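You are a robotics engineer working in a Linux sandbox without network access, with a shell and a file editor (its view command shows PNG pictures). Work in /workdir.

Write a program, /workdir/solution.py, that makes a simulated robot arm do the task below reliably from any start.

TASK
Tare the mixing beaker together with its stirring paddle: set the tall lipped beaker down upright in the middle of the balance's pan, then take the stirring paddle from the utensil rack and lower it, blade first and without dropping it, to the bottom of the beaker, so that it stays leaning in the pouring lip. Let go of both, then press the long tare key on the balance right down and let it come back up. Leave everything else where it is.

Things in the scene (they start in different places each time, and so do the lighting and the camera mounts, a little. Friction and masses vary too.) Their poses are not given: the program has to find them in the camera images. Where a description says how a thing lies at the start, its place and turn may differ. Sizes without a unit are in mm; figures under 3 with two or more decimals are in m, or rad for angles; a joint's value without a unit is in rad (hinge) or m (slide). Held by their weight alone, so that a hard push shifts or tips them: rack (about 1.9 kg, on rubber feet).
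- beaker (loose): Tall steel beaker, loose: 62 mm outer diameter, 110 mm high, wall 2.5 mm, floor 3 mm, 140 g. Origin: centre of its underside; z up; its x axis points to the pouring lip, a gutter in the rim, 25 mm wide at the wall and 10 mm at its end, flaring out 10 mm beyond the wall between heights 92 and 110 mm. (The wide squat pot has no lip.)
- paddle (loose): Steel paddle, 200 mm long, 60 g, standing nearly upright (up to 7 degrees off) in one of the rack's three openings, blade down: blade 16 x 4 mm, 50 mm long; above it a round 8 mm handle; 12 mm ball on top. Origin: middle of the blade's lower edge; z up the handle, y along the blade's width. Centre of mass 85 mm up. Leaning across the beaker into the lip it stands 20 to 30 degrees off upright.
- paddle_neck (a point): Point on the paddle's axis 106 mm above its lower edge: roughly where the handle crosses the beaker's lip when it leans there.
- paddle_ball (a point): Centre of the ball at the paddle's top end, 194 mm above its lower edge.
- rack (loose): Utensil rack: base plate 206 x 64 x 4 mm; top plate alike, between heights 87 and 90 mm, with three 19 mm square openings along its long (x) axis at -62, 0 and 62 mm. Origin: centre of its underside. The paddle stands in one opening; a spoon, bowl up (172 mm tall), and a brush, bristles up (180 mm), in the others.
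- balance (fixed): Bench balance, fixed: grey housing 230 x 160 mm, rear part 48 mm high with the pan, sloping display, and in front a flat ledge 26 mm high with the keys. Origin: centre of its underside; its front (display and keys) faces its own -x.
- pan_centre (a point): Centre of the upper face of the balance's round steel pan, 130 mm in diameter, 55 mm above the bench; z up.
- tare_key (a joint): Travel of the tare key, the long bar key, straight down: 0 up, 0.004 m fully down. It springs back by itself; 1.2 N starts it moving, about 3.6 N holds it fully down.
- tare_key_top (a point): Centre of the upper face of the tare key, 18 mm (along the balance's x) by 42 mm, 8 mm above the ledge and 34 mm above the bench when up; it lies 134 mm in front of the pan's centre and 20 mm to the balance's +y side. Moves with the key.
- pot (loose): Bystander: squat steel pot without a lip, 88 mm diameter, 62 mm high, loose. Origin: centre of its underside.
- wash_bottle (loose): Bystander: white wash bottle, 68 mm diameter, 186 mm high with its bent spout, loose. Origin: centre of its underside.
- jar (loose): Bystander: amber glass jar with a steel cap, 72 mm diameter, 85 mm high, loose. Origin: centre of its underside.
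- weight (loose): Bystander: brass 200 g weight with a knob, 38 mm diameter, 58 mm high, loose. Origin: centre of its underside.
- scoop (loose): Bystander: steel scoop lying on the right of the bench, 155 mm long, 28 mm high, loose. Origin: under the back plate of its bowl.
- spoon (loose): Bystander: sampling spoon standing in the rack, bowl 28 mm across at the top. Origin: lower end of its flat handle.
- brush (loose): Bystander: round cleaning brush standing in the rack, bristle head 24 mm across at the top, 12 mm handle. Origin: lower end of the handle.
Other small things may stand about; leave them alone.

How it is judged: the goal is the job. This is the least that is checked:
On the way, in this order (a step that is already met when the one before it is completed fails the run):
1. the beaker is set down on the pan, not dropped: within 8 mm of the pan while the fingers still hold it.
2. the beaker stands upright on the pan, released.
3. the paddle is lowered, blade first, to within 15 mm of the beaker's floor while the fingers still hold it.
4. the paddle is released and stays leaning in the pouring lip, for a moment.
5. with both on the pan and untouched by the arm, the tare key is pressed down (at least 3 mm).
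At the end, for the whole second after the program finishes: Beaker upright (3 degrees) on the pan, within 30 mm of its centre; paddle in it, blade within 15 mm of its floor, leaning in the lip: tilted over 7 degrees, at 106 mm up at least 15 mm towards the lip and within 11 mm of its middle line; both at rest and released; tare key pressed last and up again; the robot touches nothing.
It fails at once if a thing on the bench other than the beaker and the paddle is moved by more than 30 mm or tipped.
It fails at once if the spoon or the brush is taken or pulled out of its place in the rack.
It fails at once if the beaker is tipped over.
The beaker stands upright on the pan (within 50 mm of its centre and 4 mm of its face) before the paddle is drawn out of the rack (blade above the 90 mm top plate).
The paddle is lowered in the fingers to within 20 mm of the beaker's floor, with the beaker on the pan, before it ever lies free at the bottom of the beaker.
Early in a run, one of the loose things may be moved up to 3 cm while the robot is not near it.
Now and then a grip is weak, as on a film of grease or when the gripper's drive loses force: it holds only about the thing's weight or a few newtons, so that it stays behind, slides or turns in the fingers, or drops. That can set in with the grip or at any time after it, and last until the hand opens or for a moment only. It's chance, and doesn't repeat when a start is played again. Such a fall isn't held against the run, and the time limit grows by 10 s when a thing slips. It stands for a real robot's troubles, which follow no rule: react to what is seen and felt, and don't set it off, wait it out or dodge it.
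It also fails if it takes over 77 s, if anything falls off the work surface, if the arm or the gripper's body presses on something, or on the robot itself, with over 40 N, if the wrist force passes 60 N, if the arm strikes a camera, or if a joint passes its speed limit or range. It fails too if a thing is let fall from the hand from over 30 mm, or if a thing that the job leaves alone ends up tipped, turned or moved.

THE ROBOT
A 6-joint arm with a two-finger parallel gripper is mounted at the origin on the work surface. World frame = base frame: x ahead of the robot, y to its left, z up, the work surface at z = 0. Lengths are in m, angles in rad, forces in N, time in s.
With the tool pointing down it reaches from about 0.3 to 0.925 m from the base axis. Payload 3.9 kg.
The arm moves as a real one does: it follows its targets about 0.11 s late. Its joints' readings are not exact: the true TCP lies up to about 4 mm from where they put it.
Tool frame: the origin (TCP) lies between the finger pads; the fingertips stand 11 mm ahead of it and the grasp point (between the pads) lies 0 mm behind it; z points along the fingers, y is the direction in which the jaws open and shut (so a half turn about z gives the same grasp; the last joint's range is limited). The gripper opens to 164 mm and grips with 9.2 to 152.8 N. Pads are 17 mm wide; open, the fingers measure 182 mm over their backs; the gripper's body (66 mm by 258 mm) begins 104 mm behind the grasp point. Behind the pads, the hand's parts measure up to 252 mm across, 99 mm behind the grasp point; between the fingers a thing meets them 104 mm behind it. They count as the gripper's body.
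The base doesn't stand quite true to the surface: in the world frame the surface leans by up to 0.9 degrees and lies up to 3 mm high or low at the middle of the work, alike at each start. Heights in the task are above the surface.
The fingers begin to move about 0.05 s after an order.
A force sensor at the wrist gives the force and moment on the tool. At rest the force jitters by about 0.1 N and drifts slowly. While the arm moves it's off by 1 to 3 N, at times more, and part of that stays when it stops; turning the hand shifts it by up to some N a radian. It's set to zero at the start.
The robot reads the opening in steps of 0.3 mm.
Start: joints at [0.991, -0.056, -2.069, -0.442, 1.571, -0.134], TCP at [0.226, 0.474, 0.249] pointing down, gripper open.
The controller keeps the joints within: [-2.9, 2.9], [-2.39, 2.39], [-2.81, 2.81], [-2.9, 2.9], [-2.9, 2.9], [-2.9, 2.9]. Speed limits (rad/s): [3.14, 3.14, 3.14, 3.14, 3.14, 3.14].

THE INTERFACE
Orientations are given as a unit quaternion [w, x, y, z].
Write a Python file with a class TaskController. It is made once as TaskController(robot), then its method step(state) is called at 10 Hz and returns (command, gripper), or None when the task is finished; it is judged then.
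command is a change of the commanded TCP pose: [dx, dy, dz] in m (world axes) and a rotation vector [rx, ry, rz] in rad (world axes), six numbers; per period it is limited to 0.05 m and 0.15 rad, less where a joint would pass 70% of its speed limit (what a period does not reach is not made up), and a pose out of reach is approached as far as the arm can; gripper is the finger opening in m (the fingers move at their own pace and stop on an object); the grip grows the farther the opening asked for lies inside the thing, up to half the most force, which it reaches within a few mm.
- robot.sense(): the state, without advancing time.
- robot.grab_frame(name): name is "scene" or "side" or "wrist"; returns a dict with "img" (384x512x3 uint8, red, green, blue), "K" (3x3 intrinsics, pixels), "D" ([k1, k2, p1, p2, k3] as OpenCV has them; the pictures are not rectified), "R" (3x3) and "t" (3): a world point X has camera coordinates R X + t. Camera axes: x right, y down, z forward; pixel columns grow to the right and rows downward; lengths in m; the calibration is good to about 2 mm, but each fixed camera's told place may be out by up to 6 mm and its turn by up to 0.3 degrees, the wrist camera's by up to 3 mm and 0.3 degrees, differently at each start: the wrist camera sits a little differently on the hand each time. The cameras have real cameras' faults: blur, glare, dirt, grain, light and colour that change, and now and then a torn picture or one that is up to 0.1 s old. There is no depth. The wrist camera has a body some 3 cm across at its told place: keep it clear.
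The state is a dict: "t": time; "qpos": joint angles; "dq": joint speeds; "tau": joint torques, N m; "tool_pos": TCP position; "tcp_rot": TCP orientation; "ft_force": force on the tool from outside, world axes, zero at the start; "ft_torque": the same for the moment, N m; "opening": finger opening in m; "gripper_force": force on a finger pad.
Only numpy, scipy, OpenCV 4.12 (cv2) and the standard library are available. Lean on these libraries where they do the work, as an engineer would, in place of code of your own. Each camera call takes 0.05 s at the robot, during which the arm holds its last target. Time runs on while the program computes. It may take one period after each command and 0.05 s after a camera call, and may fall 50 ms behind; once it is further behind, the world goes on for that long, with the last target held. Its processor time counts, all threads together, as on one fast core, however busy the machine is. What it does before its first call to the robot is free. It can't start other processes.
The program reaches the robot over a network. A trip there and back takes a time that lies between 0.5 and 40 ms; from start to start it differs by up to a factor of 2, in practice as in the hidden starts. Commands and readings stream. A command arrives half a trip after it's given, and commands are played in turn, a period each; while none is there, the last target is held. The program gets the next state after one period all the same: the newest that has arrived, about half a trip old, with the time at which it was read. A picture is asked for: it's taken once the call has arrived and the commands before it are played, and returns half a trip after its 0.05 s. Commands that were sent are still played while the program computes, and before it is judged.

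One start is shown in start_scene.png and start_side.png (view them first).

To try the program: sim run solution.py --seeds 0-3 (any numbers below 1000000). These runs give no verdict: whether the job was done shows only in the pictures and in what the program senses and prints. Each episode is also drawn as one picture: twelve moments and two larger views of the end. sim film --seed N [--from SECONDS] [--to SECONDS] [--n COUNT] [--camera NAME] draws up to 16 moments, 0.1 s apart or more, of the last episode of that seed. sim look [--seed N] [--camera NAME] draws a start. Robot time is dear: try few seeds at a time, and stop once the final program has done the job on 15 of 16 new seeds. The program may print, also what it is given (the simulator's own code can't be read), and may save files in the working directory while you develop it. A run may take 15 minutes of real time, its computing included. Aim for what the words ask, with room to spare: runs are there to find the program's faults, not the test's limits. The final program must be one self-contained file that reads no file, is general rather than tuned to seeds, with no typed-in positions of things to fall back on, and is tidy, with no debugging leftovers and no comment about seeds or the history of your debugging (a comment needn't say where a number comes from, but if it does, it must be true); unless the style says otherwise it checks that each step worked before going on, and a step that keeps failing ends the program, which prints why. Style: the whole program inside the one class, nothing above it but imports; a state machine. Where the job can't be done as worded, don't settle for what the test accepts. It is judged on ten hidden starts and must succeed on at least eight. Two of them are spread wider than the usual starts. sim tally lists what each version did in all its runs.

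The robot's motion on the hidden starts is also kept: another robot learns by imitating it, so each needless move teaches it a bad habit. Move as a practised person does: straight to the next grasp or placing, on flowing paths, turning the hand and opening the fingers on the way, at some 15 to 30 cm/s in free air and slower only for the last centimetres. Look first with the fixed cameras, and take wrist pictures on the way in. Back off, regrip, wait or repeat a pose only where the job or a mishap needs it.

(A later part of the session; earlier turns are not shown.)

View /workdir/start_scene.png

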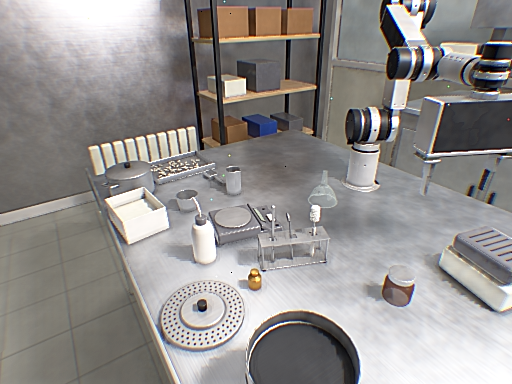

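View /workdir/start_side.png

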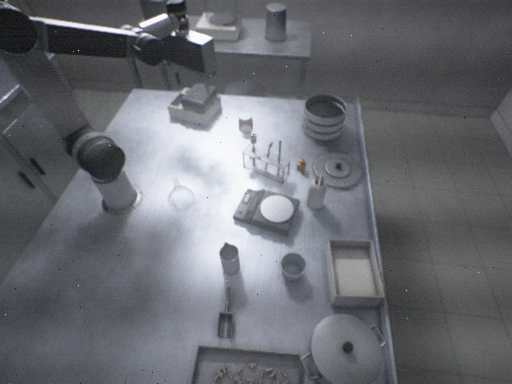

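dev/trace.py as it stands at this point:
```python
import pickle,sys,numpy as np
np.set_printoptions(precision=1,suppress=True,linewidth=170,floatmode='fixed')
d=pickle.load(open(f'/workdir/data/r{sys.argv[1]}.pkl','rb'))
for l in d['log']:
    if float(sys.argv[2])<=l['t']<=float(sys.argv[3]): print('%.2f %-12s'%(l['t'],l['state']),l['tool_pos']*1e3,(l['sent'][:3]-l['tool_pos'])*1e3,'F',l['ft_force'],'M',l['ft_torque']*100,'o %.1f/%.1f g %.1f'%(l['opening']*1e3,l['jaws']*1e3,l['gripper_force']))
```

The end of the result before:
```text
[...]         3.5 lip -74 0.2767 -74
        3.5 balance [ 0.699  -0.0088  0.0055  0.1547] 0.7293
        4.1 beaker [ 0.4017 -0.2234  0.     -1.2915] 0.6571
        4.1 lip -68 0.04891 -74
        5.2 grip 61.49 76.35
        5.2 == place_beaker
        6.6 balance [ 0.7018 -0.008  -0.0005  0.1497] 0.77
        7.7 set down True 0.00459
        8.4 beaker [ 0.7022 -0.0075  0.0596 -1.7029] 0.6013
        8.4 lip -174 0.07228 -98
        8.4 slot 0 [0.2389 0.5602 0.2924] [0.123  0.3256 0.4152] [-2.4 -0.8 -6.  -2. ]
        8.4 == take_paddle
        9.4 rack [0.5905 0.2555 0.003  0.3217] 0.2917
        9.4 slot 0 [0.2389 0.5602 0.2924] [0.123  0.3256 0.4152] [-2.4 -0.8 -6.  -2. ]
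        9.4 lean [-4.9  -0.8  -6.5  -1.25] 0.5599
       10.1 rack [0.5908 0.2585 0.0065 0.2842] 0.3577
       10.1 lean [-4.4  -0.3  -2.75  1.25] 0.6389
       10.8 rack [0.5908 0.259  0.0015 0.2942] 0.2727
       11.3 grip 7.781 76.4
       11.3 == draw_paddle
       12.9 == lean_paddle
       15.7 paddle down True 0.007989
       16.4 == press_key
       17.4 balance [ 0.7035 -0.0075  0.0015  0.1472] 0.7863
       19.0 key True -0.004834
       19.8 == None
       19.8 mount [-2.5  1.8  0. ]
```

View /workdir/pics/film_29_8.png

```bash
cd /workdir; python3 dev/trace.py 8 4 20; python3 dev/trace.py 9 11 16.5; cat > dev/fr.py <<'E'
import pickle,sys,numpy as np,cv2
ims=[]
for s in sys.argv[1].split(','):
    d=pickle.load(open(f'/workdir/data/r{s}.pkl','rb'))
    for f in d['fr'][5:]:
        if f['name']=='wrist' and (len(sys.argv)<3 or str(f['state']) in sys.argv[2]):
            im=cv2.resize(f['img'][110:230,195:330,::-1],None,fx=3,fy=3,interpolation=cv2.INTER_CUBIC)
            cv2.putText(im,'%s %.1f %s'%(s,f['st']['t'],f['state']),(4,350),0,.6,(0,255,255),1); ims.append(im)
while len(ims)%5: ims.append(ims[0]*0)
cv2.imwrite('/workdir/pics/z.png',np.vstack([np.hstack(ims[i:i+5]) for i in range(0,len(ims),5)]))
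E
python3 dev/fr.py 8,9
```

View /workdir/pics/z.png

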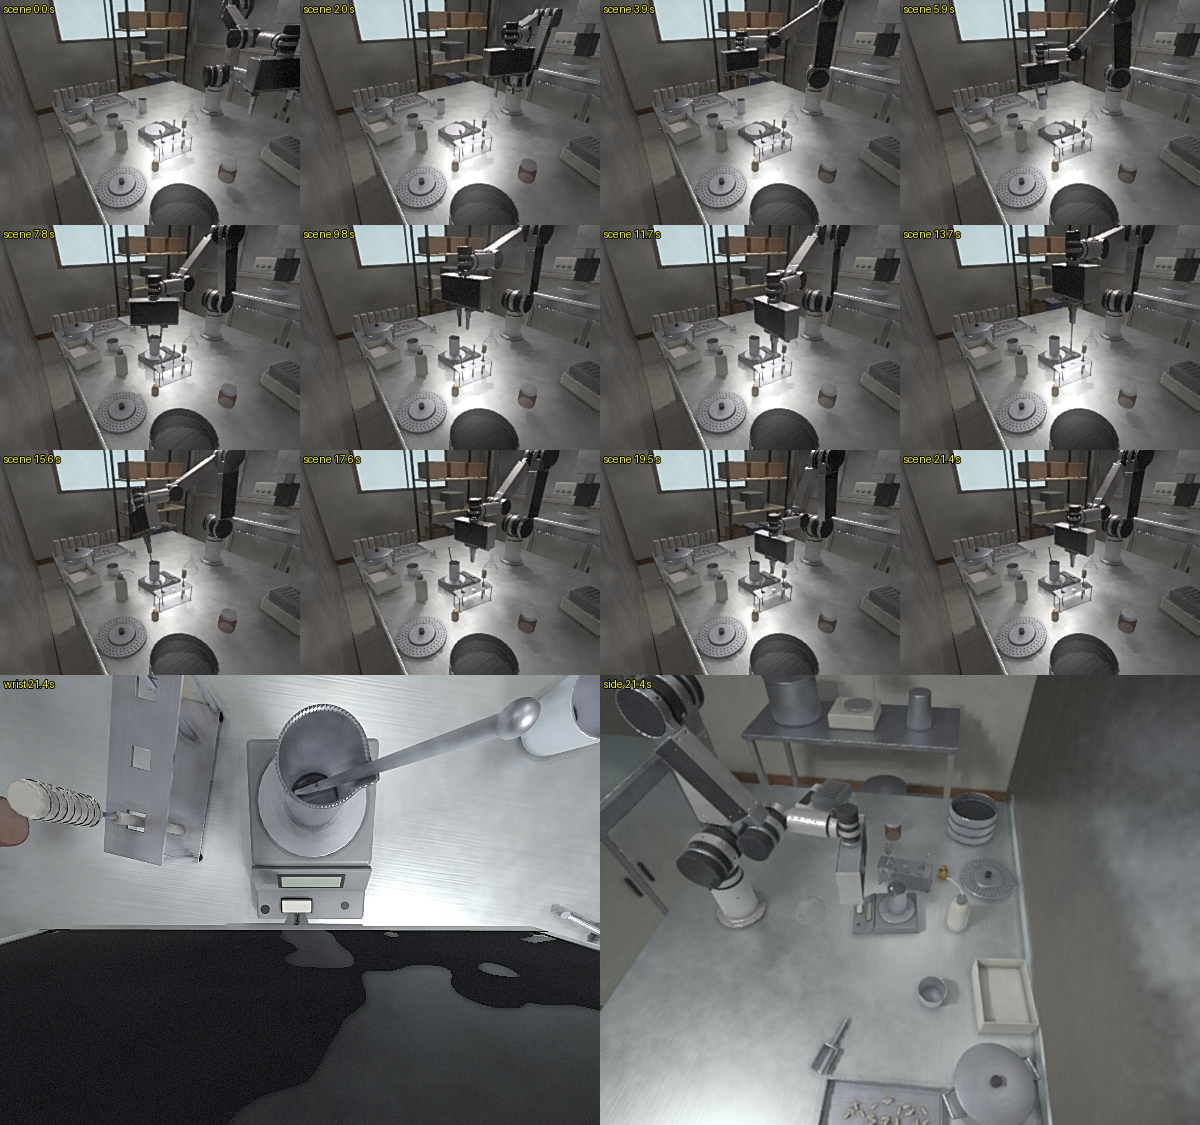

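```text
4.03 take_beaker  [ 454.8 -293.2  204.4] [  8.5   3.2 -31.1] F [ 1.7 -0.7  0.5] M [-9.4  4.2  3.5] o 99.9/100.0 g 0.0
4.12 take_beaker  [ 458.9 -292.5  190.4] [  7.7   3.9 -31.2] F [ 2.5 -1.0 -0.3] M [-2.1  2.4  3.8] o 99.9/100.0 g 0.0
4.22 take_beaker  [ 462.9 -290.9  176.4] [  5.9   3.3 -30.0] F [ 2.1 -0.6  0.4] M [-0.3  1.0  4.3] o 99.9/100.0 g 0.0
4.33 take_beaker  [ 466.3 -289.4  162.5] [  3.5   2.3 -27.8] F [ 3.3 -0.7 -0.4] M [-0.2  0.2  4.4] o 99.9/100.0 g 0.0
4.48 take_beaker  [ 468.9 -288.0  147.0] [  1.0   1.1 -23.0] F [ 2.6 -1.4  1.0] M [-0.6  1.3  5.5] o 99.9/100.0 g 0.0
4.58 take_beaker  [ 470.0 -287.7  137.3] [ -0.3   0.9 -24.5] F [ 3.3 -1.3  1.0] M [0.0 0.4 4.6] o 99.9/100.0 g 0.0
4.68 take_beaker  [ 470.2 -287.4  126.4] [ -0.5   0.6 -24.4] F [ 3.0 -0.3  0.3] M [-0.4  2.1  4.7] o 99.9/100.0 g 0.0
4.78 take_beaker  [ 470.1 -287.3  115.4] [ -0.5   0.5 -22.7] F [ 3.1 -0.4 -0.7] M [-0.6  2.5  5.4] o 99.9/100.0 g 0.0
4.88 take_beaker  [ 470.0 -287.2  104.7] [ -0.4   0.4 -17.6] F [ 3.3 -0.7 -0.0] M [0.0 2.8 5.0] o 99.9/75.0 g 0.0
4.98 take_beaker  [ 469.9 -287.1   95.5] [ -0.3   0.3 -10.5] F [ 2.1 -0.9 -0.6] M [-0.4  2.9  4.5] o 97.6/58.0 g 0.0
5.08 take_beaker  [ 469.8 -286.9   89.3] [-0.2  0.1 -4.3] F [ 2.3 -0.9 -0.8] M [-0.7  2.4  5.4] o 85.1/58.0 g 0.0
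5.18 take_beaker  [ 469.8 -286.7   86.5] [-0.2 -0.1 -1.5] F [ 2.6 -0.9 -0.5] M [-0.4  2.6  5.3] o 70.5/58.0 g 0.0
5.28 take_beaker  [ 469.9 -286.8   86.0] [-0.3 -0.0 -1.0] F [ 1.0 -0.3  3.5] M [11.9 81.0  3.2] o 61.7/58.0 g 76.2
5.38 place_beaker [ 469.9 -286.8   86.0] [0.3 2.0 8.0] F [ 0.3 -0.2  5.0] M [ 23.0 102.2   3.1] o 61.7/58.0 g 76.2
5.48 place_beaker [ 469.5 -286.0   86.4] [ 3.1  8.9 23.7] F [ 2.8 -1.9 -2.5] M [-8.6 -1.9  5.9] o 61.7/58.0 g 76.2
5.58 place_beaker [ 469.3 -282.7   93.1] [ 8.0 20.7 38.2] F [ 1.8 -2.3 -3.5] M [-12.4   8.0   5.2] o 61.7/58.0 g 76.2
5.68 place_beaker [ 472.0 -275.5  108.2] [11.8 34.8 38.8] F [ 1.7 -2.8 -3.3] M [-20.6   5.9   4.6] o 61.7/58.0 g 76.2
5.78 place_beaker [ 476.9 -261.8  127.4] [14.4 45.3 30.8] F [ 2.9 -1.8 -0.6] M [-20.2   3.5   4.8] o 61.7/58.0 g 76.2
5.88 place_beaker [ 483.4 -241.9  143.9] [15.7 50.9 22.4] F [ 1.6 -1.3 -0.6] M [-12.0   2.5   3.9] o 61.7/58.0 g 76.2
5.98 place_beaker [ 490.6 -218.4  155.8] [16.5 53.4 16.4] F [ 3.0 -2.4 -1.5] M [-5.5  2.1  4.1] o 61.7/58.0 g 76.2
6.08 place_beaker [ 498.3 -193.2  164.3] [17.0 54.6 12.2] F [ 1.0 -2.1 -0.8] M [-2.8  0.7  3.7] o 61.7/58.0 g 76.2
6.18 place_beaker [ 506.2 -167.3  170.6] [17.3 55.2  9.2] F [ 1.4  0.1 -0.5] M [-2.7 -0.2  2.4] o 61.7/58.0 g 76.2
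6.28 place_beaker [ 514.2 -141.0  175.1] [17.4 55.5  6.9] F [ 0.9 -0.8 -1.4] M [-1.6  0.7  2.0] o 61.7/58.0 g 76.2
6.38 place_beaker [ 522.3 -114.6  178.5] [17.4 55.3  5.0] F [ 1.2  0.1 -1.1] M [-2.3 -0.7  1.4] o 61.7/58.0 g 76.2
6.48 place_beaker [530.5 -88.2 181.5] [16.6 52.9  2.9] F [ 0.8 -1.1 -0.2] M [ 0.2 -1.1  0.3] o 61.7/58.0 g 76.2
6.58 place_beaker [538.5 -62.3 183.4] [14.9 47.5  1.5] F [ 1.3  0.7 -1.3] M [ 3.0 -1.4  0.4] o 61.7/58.0 g 76.2
6.68 place_beaker [545.8 -38.3 184.4] [12.5 39.8  0.2] F [ 0.4  1.2 -2.9] M [ 8.5 -3.2 -0.9] o 61.7/58.0 g 76.2
6.84 place_beaker [553.2 -13.2 184.8] [ 9.2 28.2 -2.1] F [-1.2 -1.4 -1.6] M [-14.1   4.9  -0.1] o 61.7/58.0 g 76.2
6.94 place_beaker [557.3   0.3 184.4] [ 8.4 25.9 -6.4] F [-0.5  0.7  0.5] M [-0.6 -2.6 -1.4] o 61.7/58.0 g 76.2
7.04 place_beaker [561.0  13.7 182.3] [  7.2  21.0 -12.3] F [ 0.0  1.6 -0.5] M [ 4.1 -1.7 -2.4] o 61.7/58.0 g 76.2
7.14 place_beaker [564.4  25.1 177.9] [  5.2  14.6 -17.1] F [-0.1  1.4  0.1] M [ 5.4 -0.4 -1.1] o 61.7/58.0 g 76.2
7.24 place_beaker [567.9  33.7 171.5] [  2.2   7.8 -18.2] F [-0.2  0.8 -0.8] M [ 7.7 -6.4 -1.3] o 61.7/58.0 g 76.2
7.34 place_beaker [569.6  39.1 162.9] [  0.7   2.8 -14.0] F [-0.2  1.3 -2.3] M [ 6.9 -1.6 -1.1] o 61.7/58.0 g 76.2
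7.44 place_beaker [570.0  41.5 155.1] [ 0.2  0.5 -8.5] F [-1.1  1.1 -2.1] M [ 3.3  0.5 -1.6] o 61.7/58.0 g 76.2
7.54 place_beaker [570.2  42.2 150.1] [ 0.0 -0.2 -5.0] F [-0.1  0.8 -1.1] M [ 0.7  0.3 -1.5] o 61.7/58.0 g 76.2
7.64 place_beaker [570.4  42.3 147.5] [-0.2 -0.3 -3.9] F [-0.7  1.0 -1.3] M [-1.4  0.5 -1.8] o 61.7/58.0 g 76.2
7.74 place_beaker [570.5  42.3 145.8] [-0.3 -0.3 -3.7] F [-0.4  0.8 -0.8] M [-1.3  0.3 -1.2] o 61.7/58.0 g 76.2
7.84 place_beaker [570.6  42.3 144.4] [-0.3 -0.3 -3.7] F [-0.9  1.0 -0.9] M [-1.2 -0.1 -1.5] o 61.7/58.0 g 76.2
7.94 place_beaker [570.5  42.3 142.9] [-0.3 -0.3 -3.7] F [-0.6  0.4 -1.3] M [-1.5  0.2 -1.8] o 61.7/58.0 g 76.2
8.04 place_beaker [570.5  42.3 141.4] [-0.3 -0.3 -3.6] F [-0.5  0.7 -1.2] M [-2.3  0.6 -1.2] o 61.7/58.0 g 76.2
8.14 place_beaker [571.3  42.4 141.1] [0.0 0.0 0.0] F [-14.0   0.6  23.6] M [ 54.2 423.8  22.1] o 61.7/100.0 g 76.1
8.24 place_beaker [571.6  42.4 140.6] [-0.3  0.0  0.5] F [-1.1  0.4 -1.5] M [-2.9  6.8 -1.4] o 64.0/100.0 g 0.0
8.34 place_beaker [570.6  42.6 139.9] [ 0.7 -0.2  9.1] F [-0.5  0.7 -0.4] M [-0.2  1.1 -1.1] o 76.6/100.0 g 0.0
8.44 place_beaker [570.6  42.7 141.4] [ 0.7 -0.3 23.5] F [-0.6  0.9 -1.7] M [-0.9  0.7 -1.9] o 91.1/100.0 g 0.0
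8.54 place_beaker [570.7  42.7 149.0] [ 0.6 -0.3 39.7] F [-0.8  1.4 -1.7] M [-1.4  0.5 -1.6] o 98.9/100.0 g 0.0
8.64 place_beaker [571.0  42.6 164.1] [ 0.3 -0.3 48.4] F [-0.7  1.0 -1.5] M [-0.9 -0.5 -1.2] o 99.9/100.0 g 0.0
8.74 place_beaker [571.5  42.6 185.9] [-0.2 -0.3 50.3] F [-1.1  1.8 -0.5] M [-1.0 -0.7 -1.2] o 99.9/100.0 g 0.0
8.84 take_paddle  [571.8  42.6 209.7] [-0.3  4.2 43.0] F [-0.1  0.8 -1.8] M [-0.6 -0.6 -1.5] o 99.9/44.0 g 0.0
9.01 take_paddle  [572.0  43.4 237.6] [-0.0 12.4 24.0] F [-0.3 -0.3 -1.2] M [-8.6  2.0 -0.3] o 97.6/44.0 g 0.0
9.11 take_paddle  [571.8  47.5 250.1] [ 0.9 21.7 13.3] F [-0.6 -1.0  1.7] M [-11.3   0.9  -0.0] o 85.1/44.0 g 0.0
9.21 take_paddle  [572.6  55.9 259.8] [ 0.8 26.7  5.2] F [-1.5  0.4  0.6] M [-11.6   0.1  -1.6] o 70.5/44.0 g 0.0
9.31 take_paddle  [573.0  68.1 263.7] [ 1.1 28.0  3.0] F [-1.2  1.8  1.0] M [-4.0  2.3 -3.4] o 55.5/44.0 g 0.0
9.41 take_paddle  [573.6  81.3 265.8] [ 1.2 28.1  2.5] F [-1.2  2.0 -0.4] M [-1.0  0.7 -4.2] o 45.7/44.0 g 0.0
9.51 take_paddle  [574.2  94.7 267.5] [ 1.2 28.1  2.5] F [-3.2  4.3  0.3] M [-1.8  0.8 -4.6] o 44.2/44.0 g 0.0
9.61 take_paddle  [574.8 108.1 269.2] [ 1.3 28.1  2.5] F [-2.5  3.5  1.0] M [-0.9  0.9 -5.7] o 43.9/44.0 g 0.0
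9.71 take_paddle  [575.5 121.5 270.9] [ 1.3 28.1  2.5] F [-3.2  3.8  0.7] M [-0.8  0.6 -5.4] o 43.9/44.0 g 0.0
9.81 take_paddle  [576.2 134.9 272.5] [ 0.9 29.2  0.8] F [-1.8  4.4  0.7] M [-1.2  0.5 -6.2] o 43.9/44.0 g 0.0
9.97 take_paddle  [577.0 150.8 274.3] [ 0.2 28.5 -3.7] F [-2.3  4.1  0.4] M [-14.0   1.6  -4.9] o 43.9/44.0 g 0.0
10.07 take_paddle  [577.2 162.9 273.9] [ -0.3  31.4 -10.4] F [-2.4  5.4  1.1] M [-6.8  1.2 -6.8] o 43.9/44.0 g 0.0
10.17 take_paddle  [577.1 177.5 271.1] [ -0.5  28.6 -17.9] F [-2.7  6.6  1.2] M [-3.4 -0.6 -7.2] o 43.9/44.0 g 0.0
10.27 take_paddle  [577.9 192.2 265.7] [ -1.4  21.4 -24.2] F [-1.3  7.8  1.8] M [-1.5 -3.2 -6.2] o 43.9/44.0 g 0.0
10.37 take_paddle  [577.6 204.3 255.6] [ -1.2  12.8 -24.3] F [-1.5  7.3  0.1] M [-0.6  0.1 -5.3] o 43.9/44.0 g 0.0
10.47 take_paddle  [577.1 212.3 244.1] [ -0.7   6.3 -22.3] F [-2.6  7.8 -0.8] M [-2.8 -0.7 -5.9] o 43.9/44.0 g 0.0
10.62 take_paddle  [576.8 217.3 231.5] [ -0.5   2.3 -19.6] F [-2.2  6.4  1.5] M [-13.0  -0.0  -5.8] o 43.9/44.0 g 0.0
10.72 take_paddle  [576.9 219.1 223.6] [ -0.8   1.4 -23.3] F [-2.1  6.4  0.7] M [-9.3 -0.3 -5.9] o 43.9/44.0 g 0.0
10.82 take_paddle  [576.7 220.0 213.4] [ -0.8   1.1 -24.4] F [-2.6  6.6  0.6] M [-11.0  -3.2  -6.1] o 43.9/44.0 g 0.0
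10.93 take_paddle  [576.5 220.8 202.0] [ -0.8   0.6 -22.8] F [-3.2  6.6 -0.2] M [-7.6 -6.6 -6.0] o 43.9/44.0 g 0.0
11.03 take_paddle  [576.2 221.3 190.7] [ -0.7   0.3 -17.4] F [-2.2  6.8 -0.6] M [-7.0 -6.3 -6.0] o 43.9/26.0 g 0.0
11.12 take_paddle  [575.8 221.7 181.0] [ -0.4  -0.0 -10.0] F [-2.2  6.2 -0.9] M [-8.0 -7.8 -6.3] o 41.7/26.0 g 0.0
11.22 take_paddle  [575.6 221.9 174.8] [-0.1 -0.2 -3.7] F [-2.4  6.7 -0.5] M [-7.6 -6.9 -6.0] o 29.9/4.0 g 0.0
11.39 take_paddle  [575.7 222.0 171.7] [-0.2 -0.3 -0.7] F [-2.1  6.3 -0.0] M [-8.0 -6.9 -5.3] o 23.6/4.0 g 0.0
11.49 take_paddle  [575.8 222.0 171.7] [-0.4 -0.4 -0.7] F [-2.1  6.6  0.4] M [-9.5 -6.3 -5.9] o 11.0/4.0 g 0.3
11.59 take_paddle  [575.9 221.8 171.7] [-0.4 -0.1 -0.7] F [-2.3  5.4  1.1] M [-46.6   0.5  -5.3] o 8.0/4.0 g 76.4
11.69 draw_paddle  [575.9 221.8 171.7] [-0.2 -0.3  1.0] F [-2.3  6.1  0.6] M [-17.0  -4.4  -4.6] o 8.0/4.0 g 57.3
11.79 draw_paddle  [575.8 221.9 171.7] [ 0.2 -0.6  4.4] F [-2.1  6.0  0.3] M [-14.1  -6.3  -5.8] o 9.0/4.0 g 27.5
11.89 draw_paddle  [575.8 222.0 172.5] [ 0.8 -1.1  8.7] F [-1.8  6.3 -0.6] M [-6.7 -9.6 -6.3] o 9.3/4.0 g 27.3
11.99 draw_paddle  [575.4 221.5 175.1] [ 1.6 -0.9 11.2] F [-2.1  6.6 -1.4] M [-8.1 -4.2 -5.4] o 9.3/4.0 g 27.3
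12.09 draw_paddle  [576.0 221.2 180.0] [ 1.4 -0.8 11.2] F [-1.9  6.7 -1.3] M [-5.0 -4.2 -5.3] o 9.3/4.0 g 27.3
12.19 draw_paddle  [576.8 221.0 185.7] [ 0.7 -0.7 10.0] F [-2.4  6.3 -0.6] M [-3.3 -3.4 -5.9] o 9.3/4.0 g 27.3
12.29 draw_paddle  [577.4 220.8 190.9] [ 0.3 -0.6  8.7] F [-2.1  6.6  0.1] M [-1.6 -1.3 -6.2] o 9.3/4.0 g 27.3
12.39 draw_paddle  [577.7 220.7 195.5] [-0.0 -0.5  7.7] F [-1.8  6.2 -0.4] M [-2.2 -1.1 -5.7] o 9.3/4.0 g 27.3
12.49 draw_paddle  [577.8 220.6 199.6] [-0.1 -0.4  7.2] F [-1.6  6.5 -0.5] M [-1.1 -0.1 -6.3] o 9.3/4.0 g 27.3
12.59 draw_paddle  [577.8 220.6 203.2] [-0.2 -0.4  7.1] F [-2.0  6.3 -0.7] M [-1.4  0.7 -5.2] o 9.3/4.0 g 27.3
12.69 draw_paddle  [577.7 220.5 206.6] [-0.0 -0.3  7.3] F [-2.6  6.8 -1.3] M [ 5.1  1.9 -5.6] o 9.3/4.0 g 27.3
12.79 draw_paddle  [577.9 220.6 210.5] [-0.2 -0.4  7.0] F [-1.9  6.4 -0.4] M [ 2.2 -1.3 -5.8] o 9.3/4.0 g 27.3
12.89 draw_paddle  [577.9 220.6 214.1] [-0.3 -0.4  9.9] F [-2.0  6.5 -1.1] M [ 1.0 -0.5 -5.7] o 9.3/4.0 g 27.3
12.99 draw_paddle  [577.8 220.5 218.0] [-0.1 -0.3 15.6] F [-2.2  6.5 -2.0] M [ 4.0 -0.5 -5.6] o 9.3/4.0 g 27.3
13.09 draw_paddle  [577.7 220.5 224.2] [-0.1 -0.3 21.8] F [-1.9  6.7 -1.7] M [ 3.1 -0.5 -6.0] o 9.3/4.0 g 27.3
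13.19 draw_paddle  [577.8 220.5 233.6] [-0.2 -0.3 25.0] F [-2.4  6.2 -1.8] M [-0.1 -0.5 -5.9] o 9.3/4.0 g 27.3
13.29 lean_paddle  [578.0 220.6 245.4] [-0.4 -1.4 30.3] F [-2.1  7.7 -0.5] M [-0.9  0.9 -6.0] o 9.3/4.0 g 27.3
13.39 lean_paddle  [577.9 220.5 258.5] [-0.5 -5.8 38.5] F [-3.4  6.8 -2.1] M [-1.9 -1.1 -6.3] o 9.3/4.0 g 27.3
13.49 lean_paddle  [577.6 219.5 275.1] [ -0.7 -15.6  45.4] F [-2.3  6.5 -2.1] M [ 6.7 -1.4 -6.2] o 9.3/4.0 g 27.3
13.59 lean_paddle  [577.5 215.1 295.7] [ -1.3 -29.1  43.2] F [-1.4  8.4 -0.8] M [14.7 -1.1 -6.1] o 9.3/4.0 g 27.3
13.69 lean_paddle  [577.2 205.0 318.0] [ -2.1 -42.0  33.0] F [-1.9  8.9 -0.3] M [14.3 -1.2 -6.1] o 9.3/4.0 g 27.3
13.79 lean_paddle  [576.7 188.2 336.9] [ -2.7 -50.9  20.5] F [-2.4  8.5  1.5] M [ 2.8  0.4 -5.7] o 9.3/4.0 g 27.3
13.89 lean_paddle  [575.9 166.0 350.0] [ -3.1 -55.4   9.5] F [-2.0  7.7  0.7] M [-14.0   1.0  -6.3] o 9.3/4.0 g 27.3
13.99 lean_paddle  [575.4 140.8 358.4] [ -3.8 -57.0   0.5] F [-1.5  7.2  1.1] M [-30.9   0.7  -6.8] o 9.3/4.0 g 27.3
14.09 lean_paddle  [574.2 114.3 361.2] [ -3.7 -57.1  -5.4] F [-3.4  7.6 -0.5] M [-44.8   3.6  -6.6] o 9.3/4.0 g 27.3
14.19 lean_paddle  [573.0  87.5 360.8] [ -3.6 -56.1 -11.2] F [-2.4  6.2  1.0] M [-57.9   4.0  -6.0] o 9.3/4.0 g 27.3
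14.29 lean_paddle  [571.8  60.9 357.9] [ -3.5 -52.1 -18.5] F [-2.0  6.4  0.3] M [-70.2   6.0  -6.2] o 9.3/4.0 g 27.3
14.39 lean_paddle  [570.7  35.3 352.4] [ -3.0 -42.6 -26.8] F [-1.4  5.4  1.0] M [-85.3   7.9  -5.3] o 9.3/4.0 g 27.3
14.49 lean_paddle  [569.6  12.9 342.9] [ -2.3 -28.5 -32.1] F [-1.9  3.5  0.7] M [-104.4    3.2   -8.3] o 9.3/4.0 g 27.3
14.59 lean_paddle  [568.4  -3.7 329.4] [ -1.1 -13.9 -32.3] F [-2.3  4.3  0.2] M [-119.4   10.3   -7.1] o 9.3/4.0 g 27.3
14.69 lean_paddle  [568.0 -13.0 314.9] [ -0.7  -3.4 -29.7] F [-2.5  3.2 -0.4] M [-122.5    9.9   -7.1] o 9.3/4.0 g 27.3
14.79 lean_paddle  [567.8 -16.1 300.7] [ -0.3   1.8 -26.7] F [-2.5  5.5 -1.5] M [-118.1   10.5   -6.6] o 9.3/4.0 g 27.3
14.89 lean_paddle  [567.9 -15.9 288.5] [ -0.2   3.5 -25.7] F [-3.3  4.5 -1.9] M [-109.7    9.7   -6.5] o 9.3/4.0 g 27.3
14.99 lean_paddle  [568.1 -14.7 277.1] [ -0.3   4.0 -25.6] F [-2.8  5.8  0.4] M [-107.1    8.1   -6.6] o 9.3/4.0 g 27.3
15.09 lean_paddle  [568.3 -12.9 265.9] [ -0.4   3.8 -25.6] F [-1.8  5.9 -0.4] M [-105.5    8.7   -6.0] o 9.3/4.0 g 27.3
15.19 lean_paddle  [568.4 -11.2 254.7] [ -0.5   3.3 -24.9] F [-2.6  5.7 -1.2] M [-105.0    9.5   -5.5] o 9.3/4.0 g 27.3
15.29 lean_paddle  [568.6  -9.6 243.5] [ -0.5   2.6 -22.0] F [-2.1  6.1 -0.7] M [-104.6    8.9   -6.4] o 9.3/4.0 g 27.3
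15.39 lean_paddle  [568.6  -8.4 233.1] [ -0.5   1.7 -16.6] F [-2.7  6.0 -1.3] M [-106.9    8.4   -6.0] o 9.3/4.0 g 27.3
15.49 lean_paddle  [568.6  -7.4 224.5] [ -0.5   0.8 -10.5] F [-2.0  5.8 -0.4] M [-107.4    8.6   -7.3] o 9.3/4.0 g 27.3
15.59 lean_paddle  [568.4  -6.7 218.6] [-0.4  0.2 -6.1] F [-2.8  5.9 -1.1] M [-107.8    8.7   -6.4] o 9.3/4.0 g 27.3
15.69 lean_paddle  [568.6  -6.5 215.6] [ 0.0 -0.0 -0.0] F [-2.6  4.0  3.0] M [-94.3  13.4  -3.8] o 9.3/50.0 g 27.3
15.79 lean_paddle  [568.9  -6.4 214.7] [-0.3 -0.0  0.9] F [-2.4  5.3 -0.9] M [-103.3   10.0   -6.0] o 11.5/50.0 g 0.0
15.89 lean_paddle  [568.1  -6.0 214.3] [ 0.4 -0.5  1.3] F [-2.2  5.5 -0.0] M [-98.8   9.9  -4.7] o 24.1/50.0 g 0.0
15.99 lean_paddle  [568.3  -5.9 214.8] [ 0.1 -2.8  6.1] F [-2.1  5.5 -0.0] M [-98.1   6.7  -6.3] o 38.7/50.0 g 0.0
16.09 lean_paddle  [568.3  -6.0 216.0] [-0.2 -7.3 15.7] F [-2.6  6.0 -1.3] M [-96.3   7.4  -6.2] o 48.4/50.0 g 0.0
16.19 lean_paddle  [568.2  -7.7 221.2] [ -0.6 -12.5  26.6] F [-1.7  6.3 -1.8] M [-98.8   7.9  -6.0] o 49.7/50.0 g 0.0
16.29 lean_paddle  [568.3 -11.9 231.7] [ -1.1 -15.1  32.1] F [-3.0  6.2 -1.5] M [-98.3   7.5  -6.7] o 49.9/50.0 g 0.0
16.39 press_key    [568.1 -18.2 246.6] [-8.9 -9.0 27.6] F [-2.3  5.5 -0.5] M [-99.0   5.7  -6.9] o 49.9/0.0 g 0.0
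16.49 press_key    [566.7 -24.1 261.8] [-22.7   3.3  15.9] F [-1.5  4.8  0.5] M [-110.0   -5.1  -12.6] o 47.7/0.0 g 0.0
16.59 press_key    [559.6 -25.6 273.0] [-38.0  17.5   0.3] F [-1.2  1.9  1.8] M [-111.8   -7.2  -13.7] o 35.1/0.0 g 0.0
16.69 press_key    [545.3 -20.1 277.7] [-45.2  24.3 -12.7] F [-1.5  3.4  2.1] M [-97.6  -8.7 -12.0] o 20.3/0.0 g 0.0
16.79 press_key    [525.0  -8.9 274.8] [-44.4  24.2 -22.6] F [-2.0  5.8  2.4] M [-66.8   2.5  -6.6] o 5.8/0.0 g 0.0
16.89 press_key    [504.0   3.4 267.0] [-40.0  21.4 -32.2] F [-2.3  7.0  1.4] M [-47.0   6.0  -5.6] o 0.8/0.0 g 0.0
16.99 press_key    [484.7  14.6 254.7] [-33.3  17.5 -41.1] F [-2.2  5.8  1.3] M [-29.5   9.2  -4.4] o 0.5/0.0 g 0.0
17.09 press_key    [468.1  24.1 237.8] [-25.4  12.8 -47.6] F [-3.7  6.8  2.9] M [-16.1  10.2  -5.6] o 0.5/0.0 g 0.0
17.19 press_key    [455.2  31.4 217.3] [-17.4   8.3 -50.0] F [-3.3  6.5  1.4] M [-6.4 12.4 -5.5] o 0.5/0.0 g 0.0
17.29 press_key    [446.4  36.5 194.8] [-10.7   4.5 -47.6] F [-2.7  5.5  0.1] M [-0.5 10.1 -6.0] o 0.5/0.0 g 0.0
17.39 press_key    [440.8  39.6 172.3] [ -5.8   1.7 -41.6] F [-2.2  7.0 -0.4] M [ 1.6  8.4 -5.6] o 0.5/0.0 g 0.0
17.55 press_key    [437.1  41.4 148.2] [ -2.1  -0.1 -32.0] F [-3.2  5.0  1.5] M [-1.1  3.9 -5.8] o 0.5/0.0 g 0.0
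17.65 press_key    [437.1  41.6 134.6] [ -1.9  -0.6 -32.2] F [-2.4  5.2  1.5] M [ 0.2  2.9 -5.5] o 0.5/0.0 g 0.0
17.75 press_key    [436.8  41.6 120.0] [ -1.5  -0.7 -31.3] F [-3.0  6.0 -0.6] M [-1.1  1.9 -5.8] o 0.5/0.0 g 0.0
17.85 press_key    [437.0  41.6 105.9] [ -1.6  -0.8 -30.7] F [-2.5  5.8 -0.2] M [-2.3  0.6 -5.7] o 0.5/0.0 g 0.0
17.95 press_key    [437.2  41.5  92.1] [ -1.7  -0.9 -28.7] F [-2.4  4.4  0.2] M [-1.3  1.6 -5.3] o 0.5/0.0 g 0.0
18.05 press_key    [437.3  41.5  78.8] [ -1.7  -0.9 -23.9] F [-2.0  5.4 -0.4] M [-1.5  1.1 -6.6] o 0.5/0.0 g 0.0
18.15 press_key    [437.2  41.5  67.1] [ -1.7  -1.0 -17.1] F [-2.3  5.0 -0.5] M [-1.1  2.1 -5.9] o 0.5/0.0 g 0.0
18.25 press_key    [437.1  41.5  58.2] [ -1.6  -1.0 -10.6] F [-2.5  4.8 -0.7] M [-1.5  0.8 -5.6] o 0.5/0.0 g 0.0
18.35 press_key    [437.1  41.5  52.7] [-1.5 -0.9 -6.5] F [-2.8  5.2 -0.0] M [-1.4  0.5 -6.0] o 0.5/0.0 g 0.0
18.45 press_key    [436.7  41.4  49.4] [-1.2 -0.8 -4.7] F [-2.4  4.9 -0.1] M [-1.9  1.7 -6.1] o 0.5/0.0 g 0.0
18.55 press_key    [436.4  41.2  47.4] [-0.9 -0.7 -4.1] F [-2.3  4.9  0.4] M [-1.3  1.3 -6.1] o 0.5/0.0 g 0.0
18.65 press_key    [436.2  41.1  45.7] [-0.7 -0.5 -3.9] F [-2.2  5.1  0.1] M [-1.7  0.5 -5.8] o 0.5/0.0 g 0.0
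18.75 press_key    [436.0  41.0  44.2] [-0.5 -0.5 -3.7] F [-2.4  5.0  0.0] M [-2.1  1.3 -5.6] o 0.5/0.0 g 0.0
18.85 press_key    [436.0  41.0  42.7] [-0.5 -0.4 -3.7] F [-2.8  5.7  2.1] M [10.7  8.2 -5.7] o 0.5/0.0 g 0.9
18.95 press_key    [436.1  41.0  41.3] [-0.5 -0.4 -3.7] F [-3.0  5.9  2.7] M [14.3  6.0 -5.8] o 0.5/0.0 g 1.4
19.05 press_key    [436.1  41.0  39.9] [-0.6 -0.4 -3.7] F [-3.7  5.8  6.1] M [14.4 16.6 -5.6] o 0.5/0.0 g 3.3
19.15 press_key    [436.3  40.9  39.0] [-0.1 -0.0  4.6] F [-26.5   7.0  44.6] M [ 53.7 655.0  -1.9] o 0.5/0.0 g 22.4
19.25 press_key    [436.2  40.9  39.2] [-0.1 -0.1 13.6] F [-19.1   7.3  35.5] M [ 51.8 436.3  -3.3] o 0.5/0.0 g 18.4
19.35 press_key    [435.5  40.9  43.2] [ 0.5 -0.2 23.2] F [-0.8  4.7  1.0] M [ -2.0 -33.2  -5.3] o 0.5/0.0 g 0.7
19.45 press_key    [434.8  41.0  51.6] [ 1.0 -0.3 28.6] F [-2.6  5.4 -0.4] M [-1.6  0.6 -5.5] o 0.5/0.0 g 0.0
19.55 press_key    [434.8  41.0  64.0] [ 0.8 -0.3 29.0] F [-1.7  4.8 -1.0] M [-1.4 -1.6 -5.2] o 0.5/0.0 g 0.0
19.65 press_key    [434.9  41.0  77.5] [ 0.7 -0.4 23.8] F [-3.1  5.4  1.2] M [-1.4  0.4 -5.9] o 0.5/0.0 g 0.0
19.75 press_key    [434.9  41.0  89.9] [ 0.6 -0.4 15.1] F [-2.8  5.2  1.0] M [-1.2 -0.6 -5.7] o 0.5/0.0 g 0.0
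19.85 press_key    [434.8  41.0  98.7] [ 0.7 -0.4  6.3] F [-2.4  5.4  1.2] M [-1.4 -0.9 -5.4] o 0.5/0.0 g 0.0
19.95 None         [434.9  41.0 103.2] [ 0.6 -0.4  1.8] F [-2.7  5.3  0.8] M [-1.1  0.3 -5.9] o 0.5/0.0 g 0.0
11.08 take_paddle  [587.7 258.7 170.7] [-0.3 -0.4 -0.7] F [-1.9 -1.4  0.0] M [12.7 -1.6  4.8] o 11.0/4.0 g 0.1
11.18 take_paddle  [587.7 258.7 170.7] [-0.3 -0.4 -0.7] F [-1.9 -1.8  0.2] M [19.5  0.7  5.4] o 7.8/4.0 g 76.4
11.28 draw_paddle  [587.7 258.7 170.7] [-0.0 -0.4  1.0] F [-1.8 -1.5  0.3] M [28.8  3.3  5.1] o 7.8/4.0 g 76.4
11.38 draw_paddle  [587.7 258.7 170.7] [ 0.6 -0.3  4.4] F [-1.9 -2.1 -0.2] M [ 4.6 -3.4  4.8] o 10.3/4.0 g 4.5
11.48 draw_paddle  [587.3 258.6 171.0] [ 1.8 -0.2  9.1] F [-1.8 -2.5 -0.7] M [ 4.1 -4.3  5.9] o 10.5/4.0 g 3.9
11.58 draw_paddle  [587.4 258.9 173.8] [ 2.5 -0.4 11.4] F [-2.1 -2.4 -1.3] M [ 6.9 -1.2  5.1] o 8.5/4.0 g 76.6
11.68 draw_paddle  [588.6 259.0 179.2] [ 1.8 -0.5 11.0] F [-2.7 -2.4 -1.7] M [ 3.2 -4.8  5.4] o 7.8/4.0 g 76.4
11.78 draw_paddle  [589.7 259.0 184.7] [ 1.0 -0.5  9.9] F [-1.9 -2.0 -1.1] M [ 1.2 -3.8  5.0] o 7.8/4.0 g 76.4
11.88 draw_paddle  [590.4 258.9 189.9] [ 0.4 -0.4  8.7] F [-2.1 -2.1 -0.7] M [ 0.9 -4.2  5.6] o 7.8/4.0 g 76.4
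11.98 draw_paddle  [590.8 258.9 194.5] [-0.0 -0.4  7.6] F [-1.4 -2.2 -0.6] M [-0.3 -2.3  4.8] o 7.8/4.0 g 76.4
12.08 draw_paddle  [590.9 258.8 198.6] [-0.2 -0.3  7.1] F [-2.0 -2.1 -1.2] M [ 0.1 -2.4  5.9] o 7.8/4.0 g 76.4
12.18 draw_paddle  [590.9 258.8 202.2] [-0.2 -0.3  7.1] F [-1.8 -1.9 -1.1] M [-0.8 -1.8  4.6] o 7.8/4.0 g 76.4
12.28 draw_paddle  [590.9 258.8 205.8] [-0.2 -0.3  7.1] F [-1.4 -2.2 -1.0] M [-0.7 -2.6  4.8] o 7.8/4.0 g 76.4
12.38 draw_paddle  [591.0 258.8 209.4] [-0.2 -0.3  7.0] F [-1.4 -1.7 -1.0] M [-0.6 -0.6  5.3] o 7.8/4.0 g 76.4
12.48 draw_paddle  [591.0 258.8 213.0] [-0.2 -0.3 10.0] F [-2.4 -1.8 -1.2] M [-0.4 -0.1  5.4] o 7.8/4.0 g 76.4
12.58 draw_paddle  [590.9 258.8 216.9] [-0.1 -0.3 15.6] F [-1.5 -2.1 -1.6] M [-0.2 -1.8  5.2] o 7.8/4.0 g 76.4
12.68 draw_paddle  [590.8 258.8 223.2] [-0.1 -0.3 21.8] F [-1.4 -2.0 -1.9] M [ 0.1 -1.5  4.9] o 7.8/4.0 g 76.4
12.78 draw_paddle  [590.9 258.8 232.5] [-0.2 -0.3 25.0] F [-1.7 -2.7 -2.8] M [-0.4 -2.8  5.2] o 7.8/4.0 g 76.4
12.88 lean_paddle  [591.1 258.9 244.4] [ 0.1 -1.6 30.5] F [-1.6 -2.4 -1.3] M [-1.9  5.2  5.1] o 7.8/4.0 g 76.4
12.98 lean_paddle  [591.0 258.7 257.4] [ 1.9 -6.9 38.9] F [-2.2 -1.8 -1.5] M [0.2 7.8 5.8] o 7.8/4.0 g 76.4
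13.08 lean_paddle  [591.5 257.2 274.2] [  5.1 -17.5  45.2] F [-2.6 -0.1 -2.0] M [10.7  1.4  5.2] o 7.8/4.0 g 76.4
13.18 lean_paddle  [593.3 251.9 294.9] [  9.2 -31.1  42.5] F [-3.5 -1.6 -1.0] M [16.3  3.3  6.0] o 7.8/4.0 g 76.4
13.28 lean_paddle  [597.2 240.6 317.1] [ 12.7 -43.0  32.5] F [-1.7 -0.5  1.2] M [15.4  2.9  6.0] o 7.8/4.0 g 76.4
13.38 lean_paddle  [602.9 222.9 335.6] [ 14.9 -50.5  21.5] F [-2.4 -0.9  0.1] M [3.8 2.7 5.3] o 7.8/4.0 g 76.4
13.48 lean_paddle  [609.9 200.5 348.6] [ 16.0 -54.2  12.7] F [-2.8  0.1 -0.7] M [-10.3   2.0   5.2] o 7.8/4.0 g 76.4
13.58 lean_paddle  [617.6 175.7 356.8] [ 16.6 -55.7   6.3] F [-2.3 -1.0 -1.3] M [-23.3   1.9   5.6] o 7.8/4.0 g 76.4
13.68 lean_paddle  [625.6 149.7 361.5] [ 16.9 -56.2   1.8] F [-1.4 -1.8 -1.2] M [-32.5  -4.8   4.9] o 7.8/4.0 g 76.4
13.78 lean_paddle  [633.7 123.5 364.6] [ 17.1 -56.4  -2.3] F [-2.3 -2.1 -0.3] M [-42.8   3.2   5.9] o 7.8/4.0 g 76.4
13.88 lean_paddle  [641.9  97.1 365.2] [ 17.1 -56.3  -5.2] F [-2.3 -2.2 -0.2] M [-51.3   5.1   5.1] o 7.8/4.0 g 76.4
13.98 lean_paddle  [650.2  70.7 364.3] [ 17.2 -56.0  -8.1] F [-1.6 -2.7 -0.5] M [-60.2   6.1   5.0] o 7.8/4.0 g 76.4
14.08 lean_paddle  [658.5  44.3 362.1] [ 17.0 -55.2 -12.1] F [-3.6 -1.2  0.3] M [-68.7   6.7   5.2] o 7.8/4.0 g 76.4
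14.18 lean_paddle  [666.8  18.2 358.5] [ 16.2 -52.1 -17.7] F [-3.1 -2.3 -1.1] M [-77.5   7.0   5.1] o 7.8/4.0 g 76.4
14.28 lean_paddle  [674.9  -7.1 352.5] [ 13.9 -44.3 -24.2] F [-3.1 -2.8 -1.6] M [-89.6   7.7   4.3] o 7.8/4.0 g 76.4
14.38 lean_paddle  [682.3 -30.1 343.5] [ 10.1 -31.2 -29.3] F [-1.7 -4.0 -2.2] M [-104.1    5.2    1.9] o 7.8/4.0 g 76.4
14.48 lean_paddle  [687.6 -48.0 331.0] [  6.2 -16.3 -30.3] F [-3.8 -3.7 -3.6] M [-120.8   20.3    7.1] o 7.8/4.0 g 76.4
14.58 lean_paddle  [692.2 -59.0 318.0] [  2.2  -4.3 -29.3] F [-2.0 -5.0 -1.4] M [-121.7    5.0    0.8] o 7.8/4.0 g 76.4
14.68 lean_paddle  [694.0 -62.9 303.8] [  0.7   1.6 -26.3] F [-2.9 -4.0 -2.5] M [-118.2   10.1    2.8] o 7.8/4.0 g 76.4
14.78 lean_paddle  [694.7 -62.9 291.3] [  0.3   3.5 -25.0] F [-2.5 -2.6 -2.4] M [-108.6    9.6    4.8] o 7.8/4.0 g 76.4
14.88 lean_paddle  [695.1 -61.8 279.9] [  0.1   4.1 -24.9] F [-3.1 -2.7 -1.4] M [-106.8   11.7    5.4] o 7.8/4.0 g 76.4
14.98 lean_paddle  [695.4 -60.0 268.8] [ -0.0   3.9 -25.0] F [-2.1 -1.7 -2.1] M [-104.2   11.1    5.3] o 7.8/4.0 g 76.4
15.08 lean_paddle  [695.7 -58.3 257.5] [ -0.1   3.4 -24.3] F [-3.3 -1.3 -3.0] M [-104.7   11.0    4.5] o 7.8/4.0 g 76.4
15.18 lean_paddle  [695.9 -56.7 246.3] [ -0.2   2.7 -21.4] F [-2.8 -2.3 -1.8] M [-104.4   11.6    5.1] o 7.8/4.0 g 76.4
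15.28 lean_paddle  [696.0 -55.4 235.8] [ -0.2   1.7 -15.9] F [-2.4 -2.4 -3.0] M [-105.9   11.6    4.8] o 7.8/4.0 g 76.4
15.38 lean_paddle  [695.9 -54.3 227.1] [-0.2  0.7 -9.7] F [-3.3 -2.7 -3.6] M [-107.5   12.2    5.2] o 7.8/4.0 g 76.4
15.48 lean_paddle  [695.9 -53.7 221.5] [-0.2  0.1 -5.6] F [-3.2 -2.5 -2.6] M [-106.7   12.1    6.0] o 7.8/4.0 g 76.4
15.58 lean_paddle  [696.0 -53.4 218.6] [-0.3 -0.2 -4.1] F [-3.3 -2.2 -1.7] M [-94.6  17.0   7.7] o 7.8/4.0 g 76.4
15.68 lean_paddle  [696.7 -53.4 217.9] [ 0.0 -0.0  0.0] F [-4.5 -3.9  6.0] M [-51.5  41.3  20.9] o 7.8/50.0 g 76.4
15.78 lean_paddle  [697.0 -53.4 217.4] [-0.3 -0.0  0.5] F [-3.3 -2.5 -2.0] M [-100.5   11.5    5.1] o 10.3/50.0 g 0.0
15.88 lean_paddle  [696.4 -52.7 217.1] [ 0.4 -0.7  0.8] F [-3.0 -2.3 -1.5] M [-94.7  12.4   5.5] o 22.8/50.0 g 0.0
15.98 lean_paddle  [696.7 -52.7 217.7] [-0.3 -3.0  5.5] F [-2.7 -2.1 -1.3] M [-93.6   9.2   4.6] o 37.4/50.0 g 0.0
16.08 lean_paddle  [696.6 -52.8 218.2] [-0.8 -7.4 15.8] F [-3.0 -1.8 -2.4] M [-95.3   7.9   4.7] o 48.2/50.0 g 0.0
16.18 lean_paddle  [696.2 -54.3 222.7] [ -1.4 -12.6  27.4] F [-3.6 -1.4 -3.3] M [-94.8   9.9   6.1] o 49.7/50.0 g 0.0
16.28 lean_paddle  [695.9 -58.8 233.4] [ -2.0 -14.9  32.8] F [-2.8 -1.6 -2.5] M [-94.8   8.8   4.8] o 49.9/50.0 g 0.0
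16.38 press_key    [695.3 -65.2 248.4] [-9.6 -8.8 28.1] F [-1.9 -1.2 -1.4] M [-94.7   8.9   4.7] o 49.9/0.0 g 0.0
16.48 press_key    [693.4 -71.2 263.7] [-22.9   3.5  16.2] F [-2.0 -4.1 -0.9] M [-108.2   -3.2   -1.1] o 47.7/0.0 g 0.0
```

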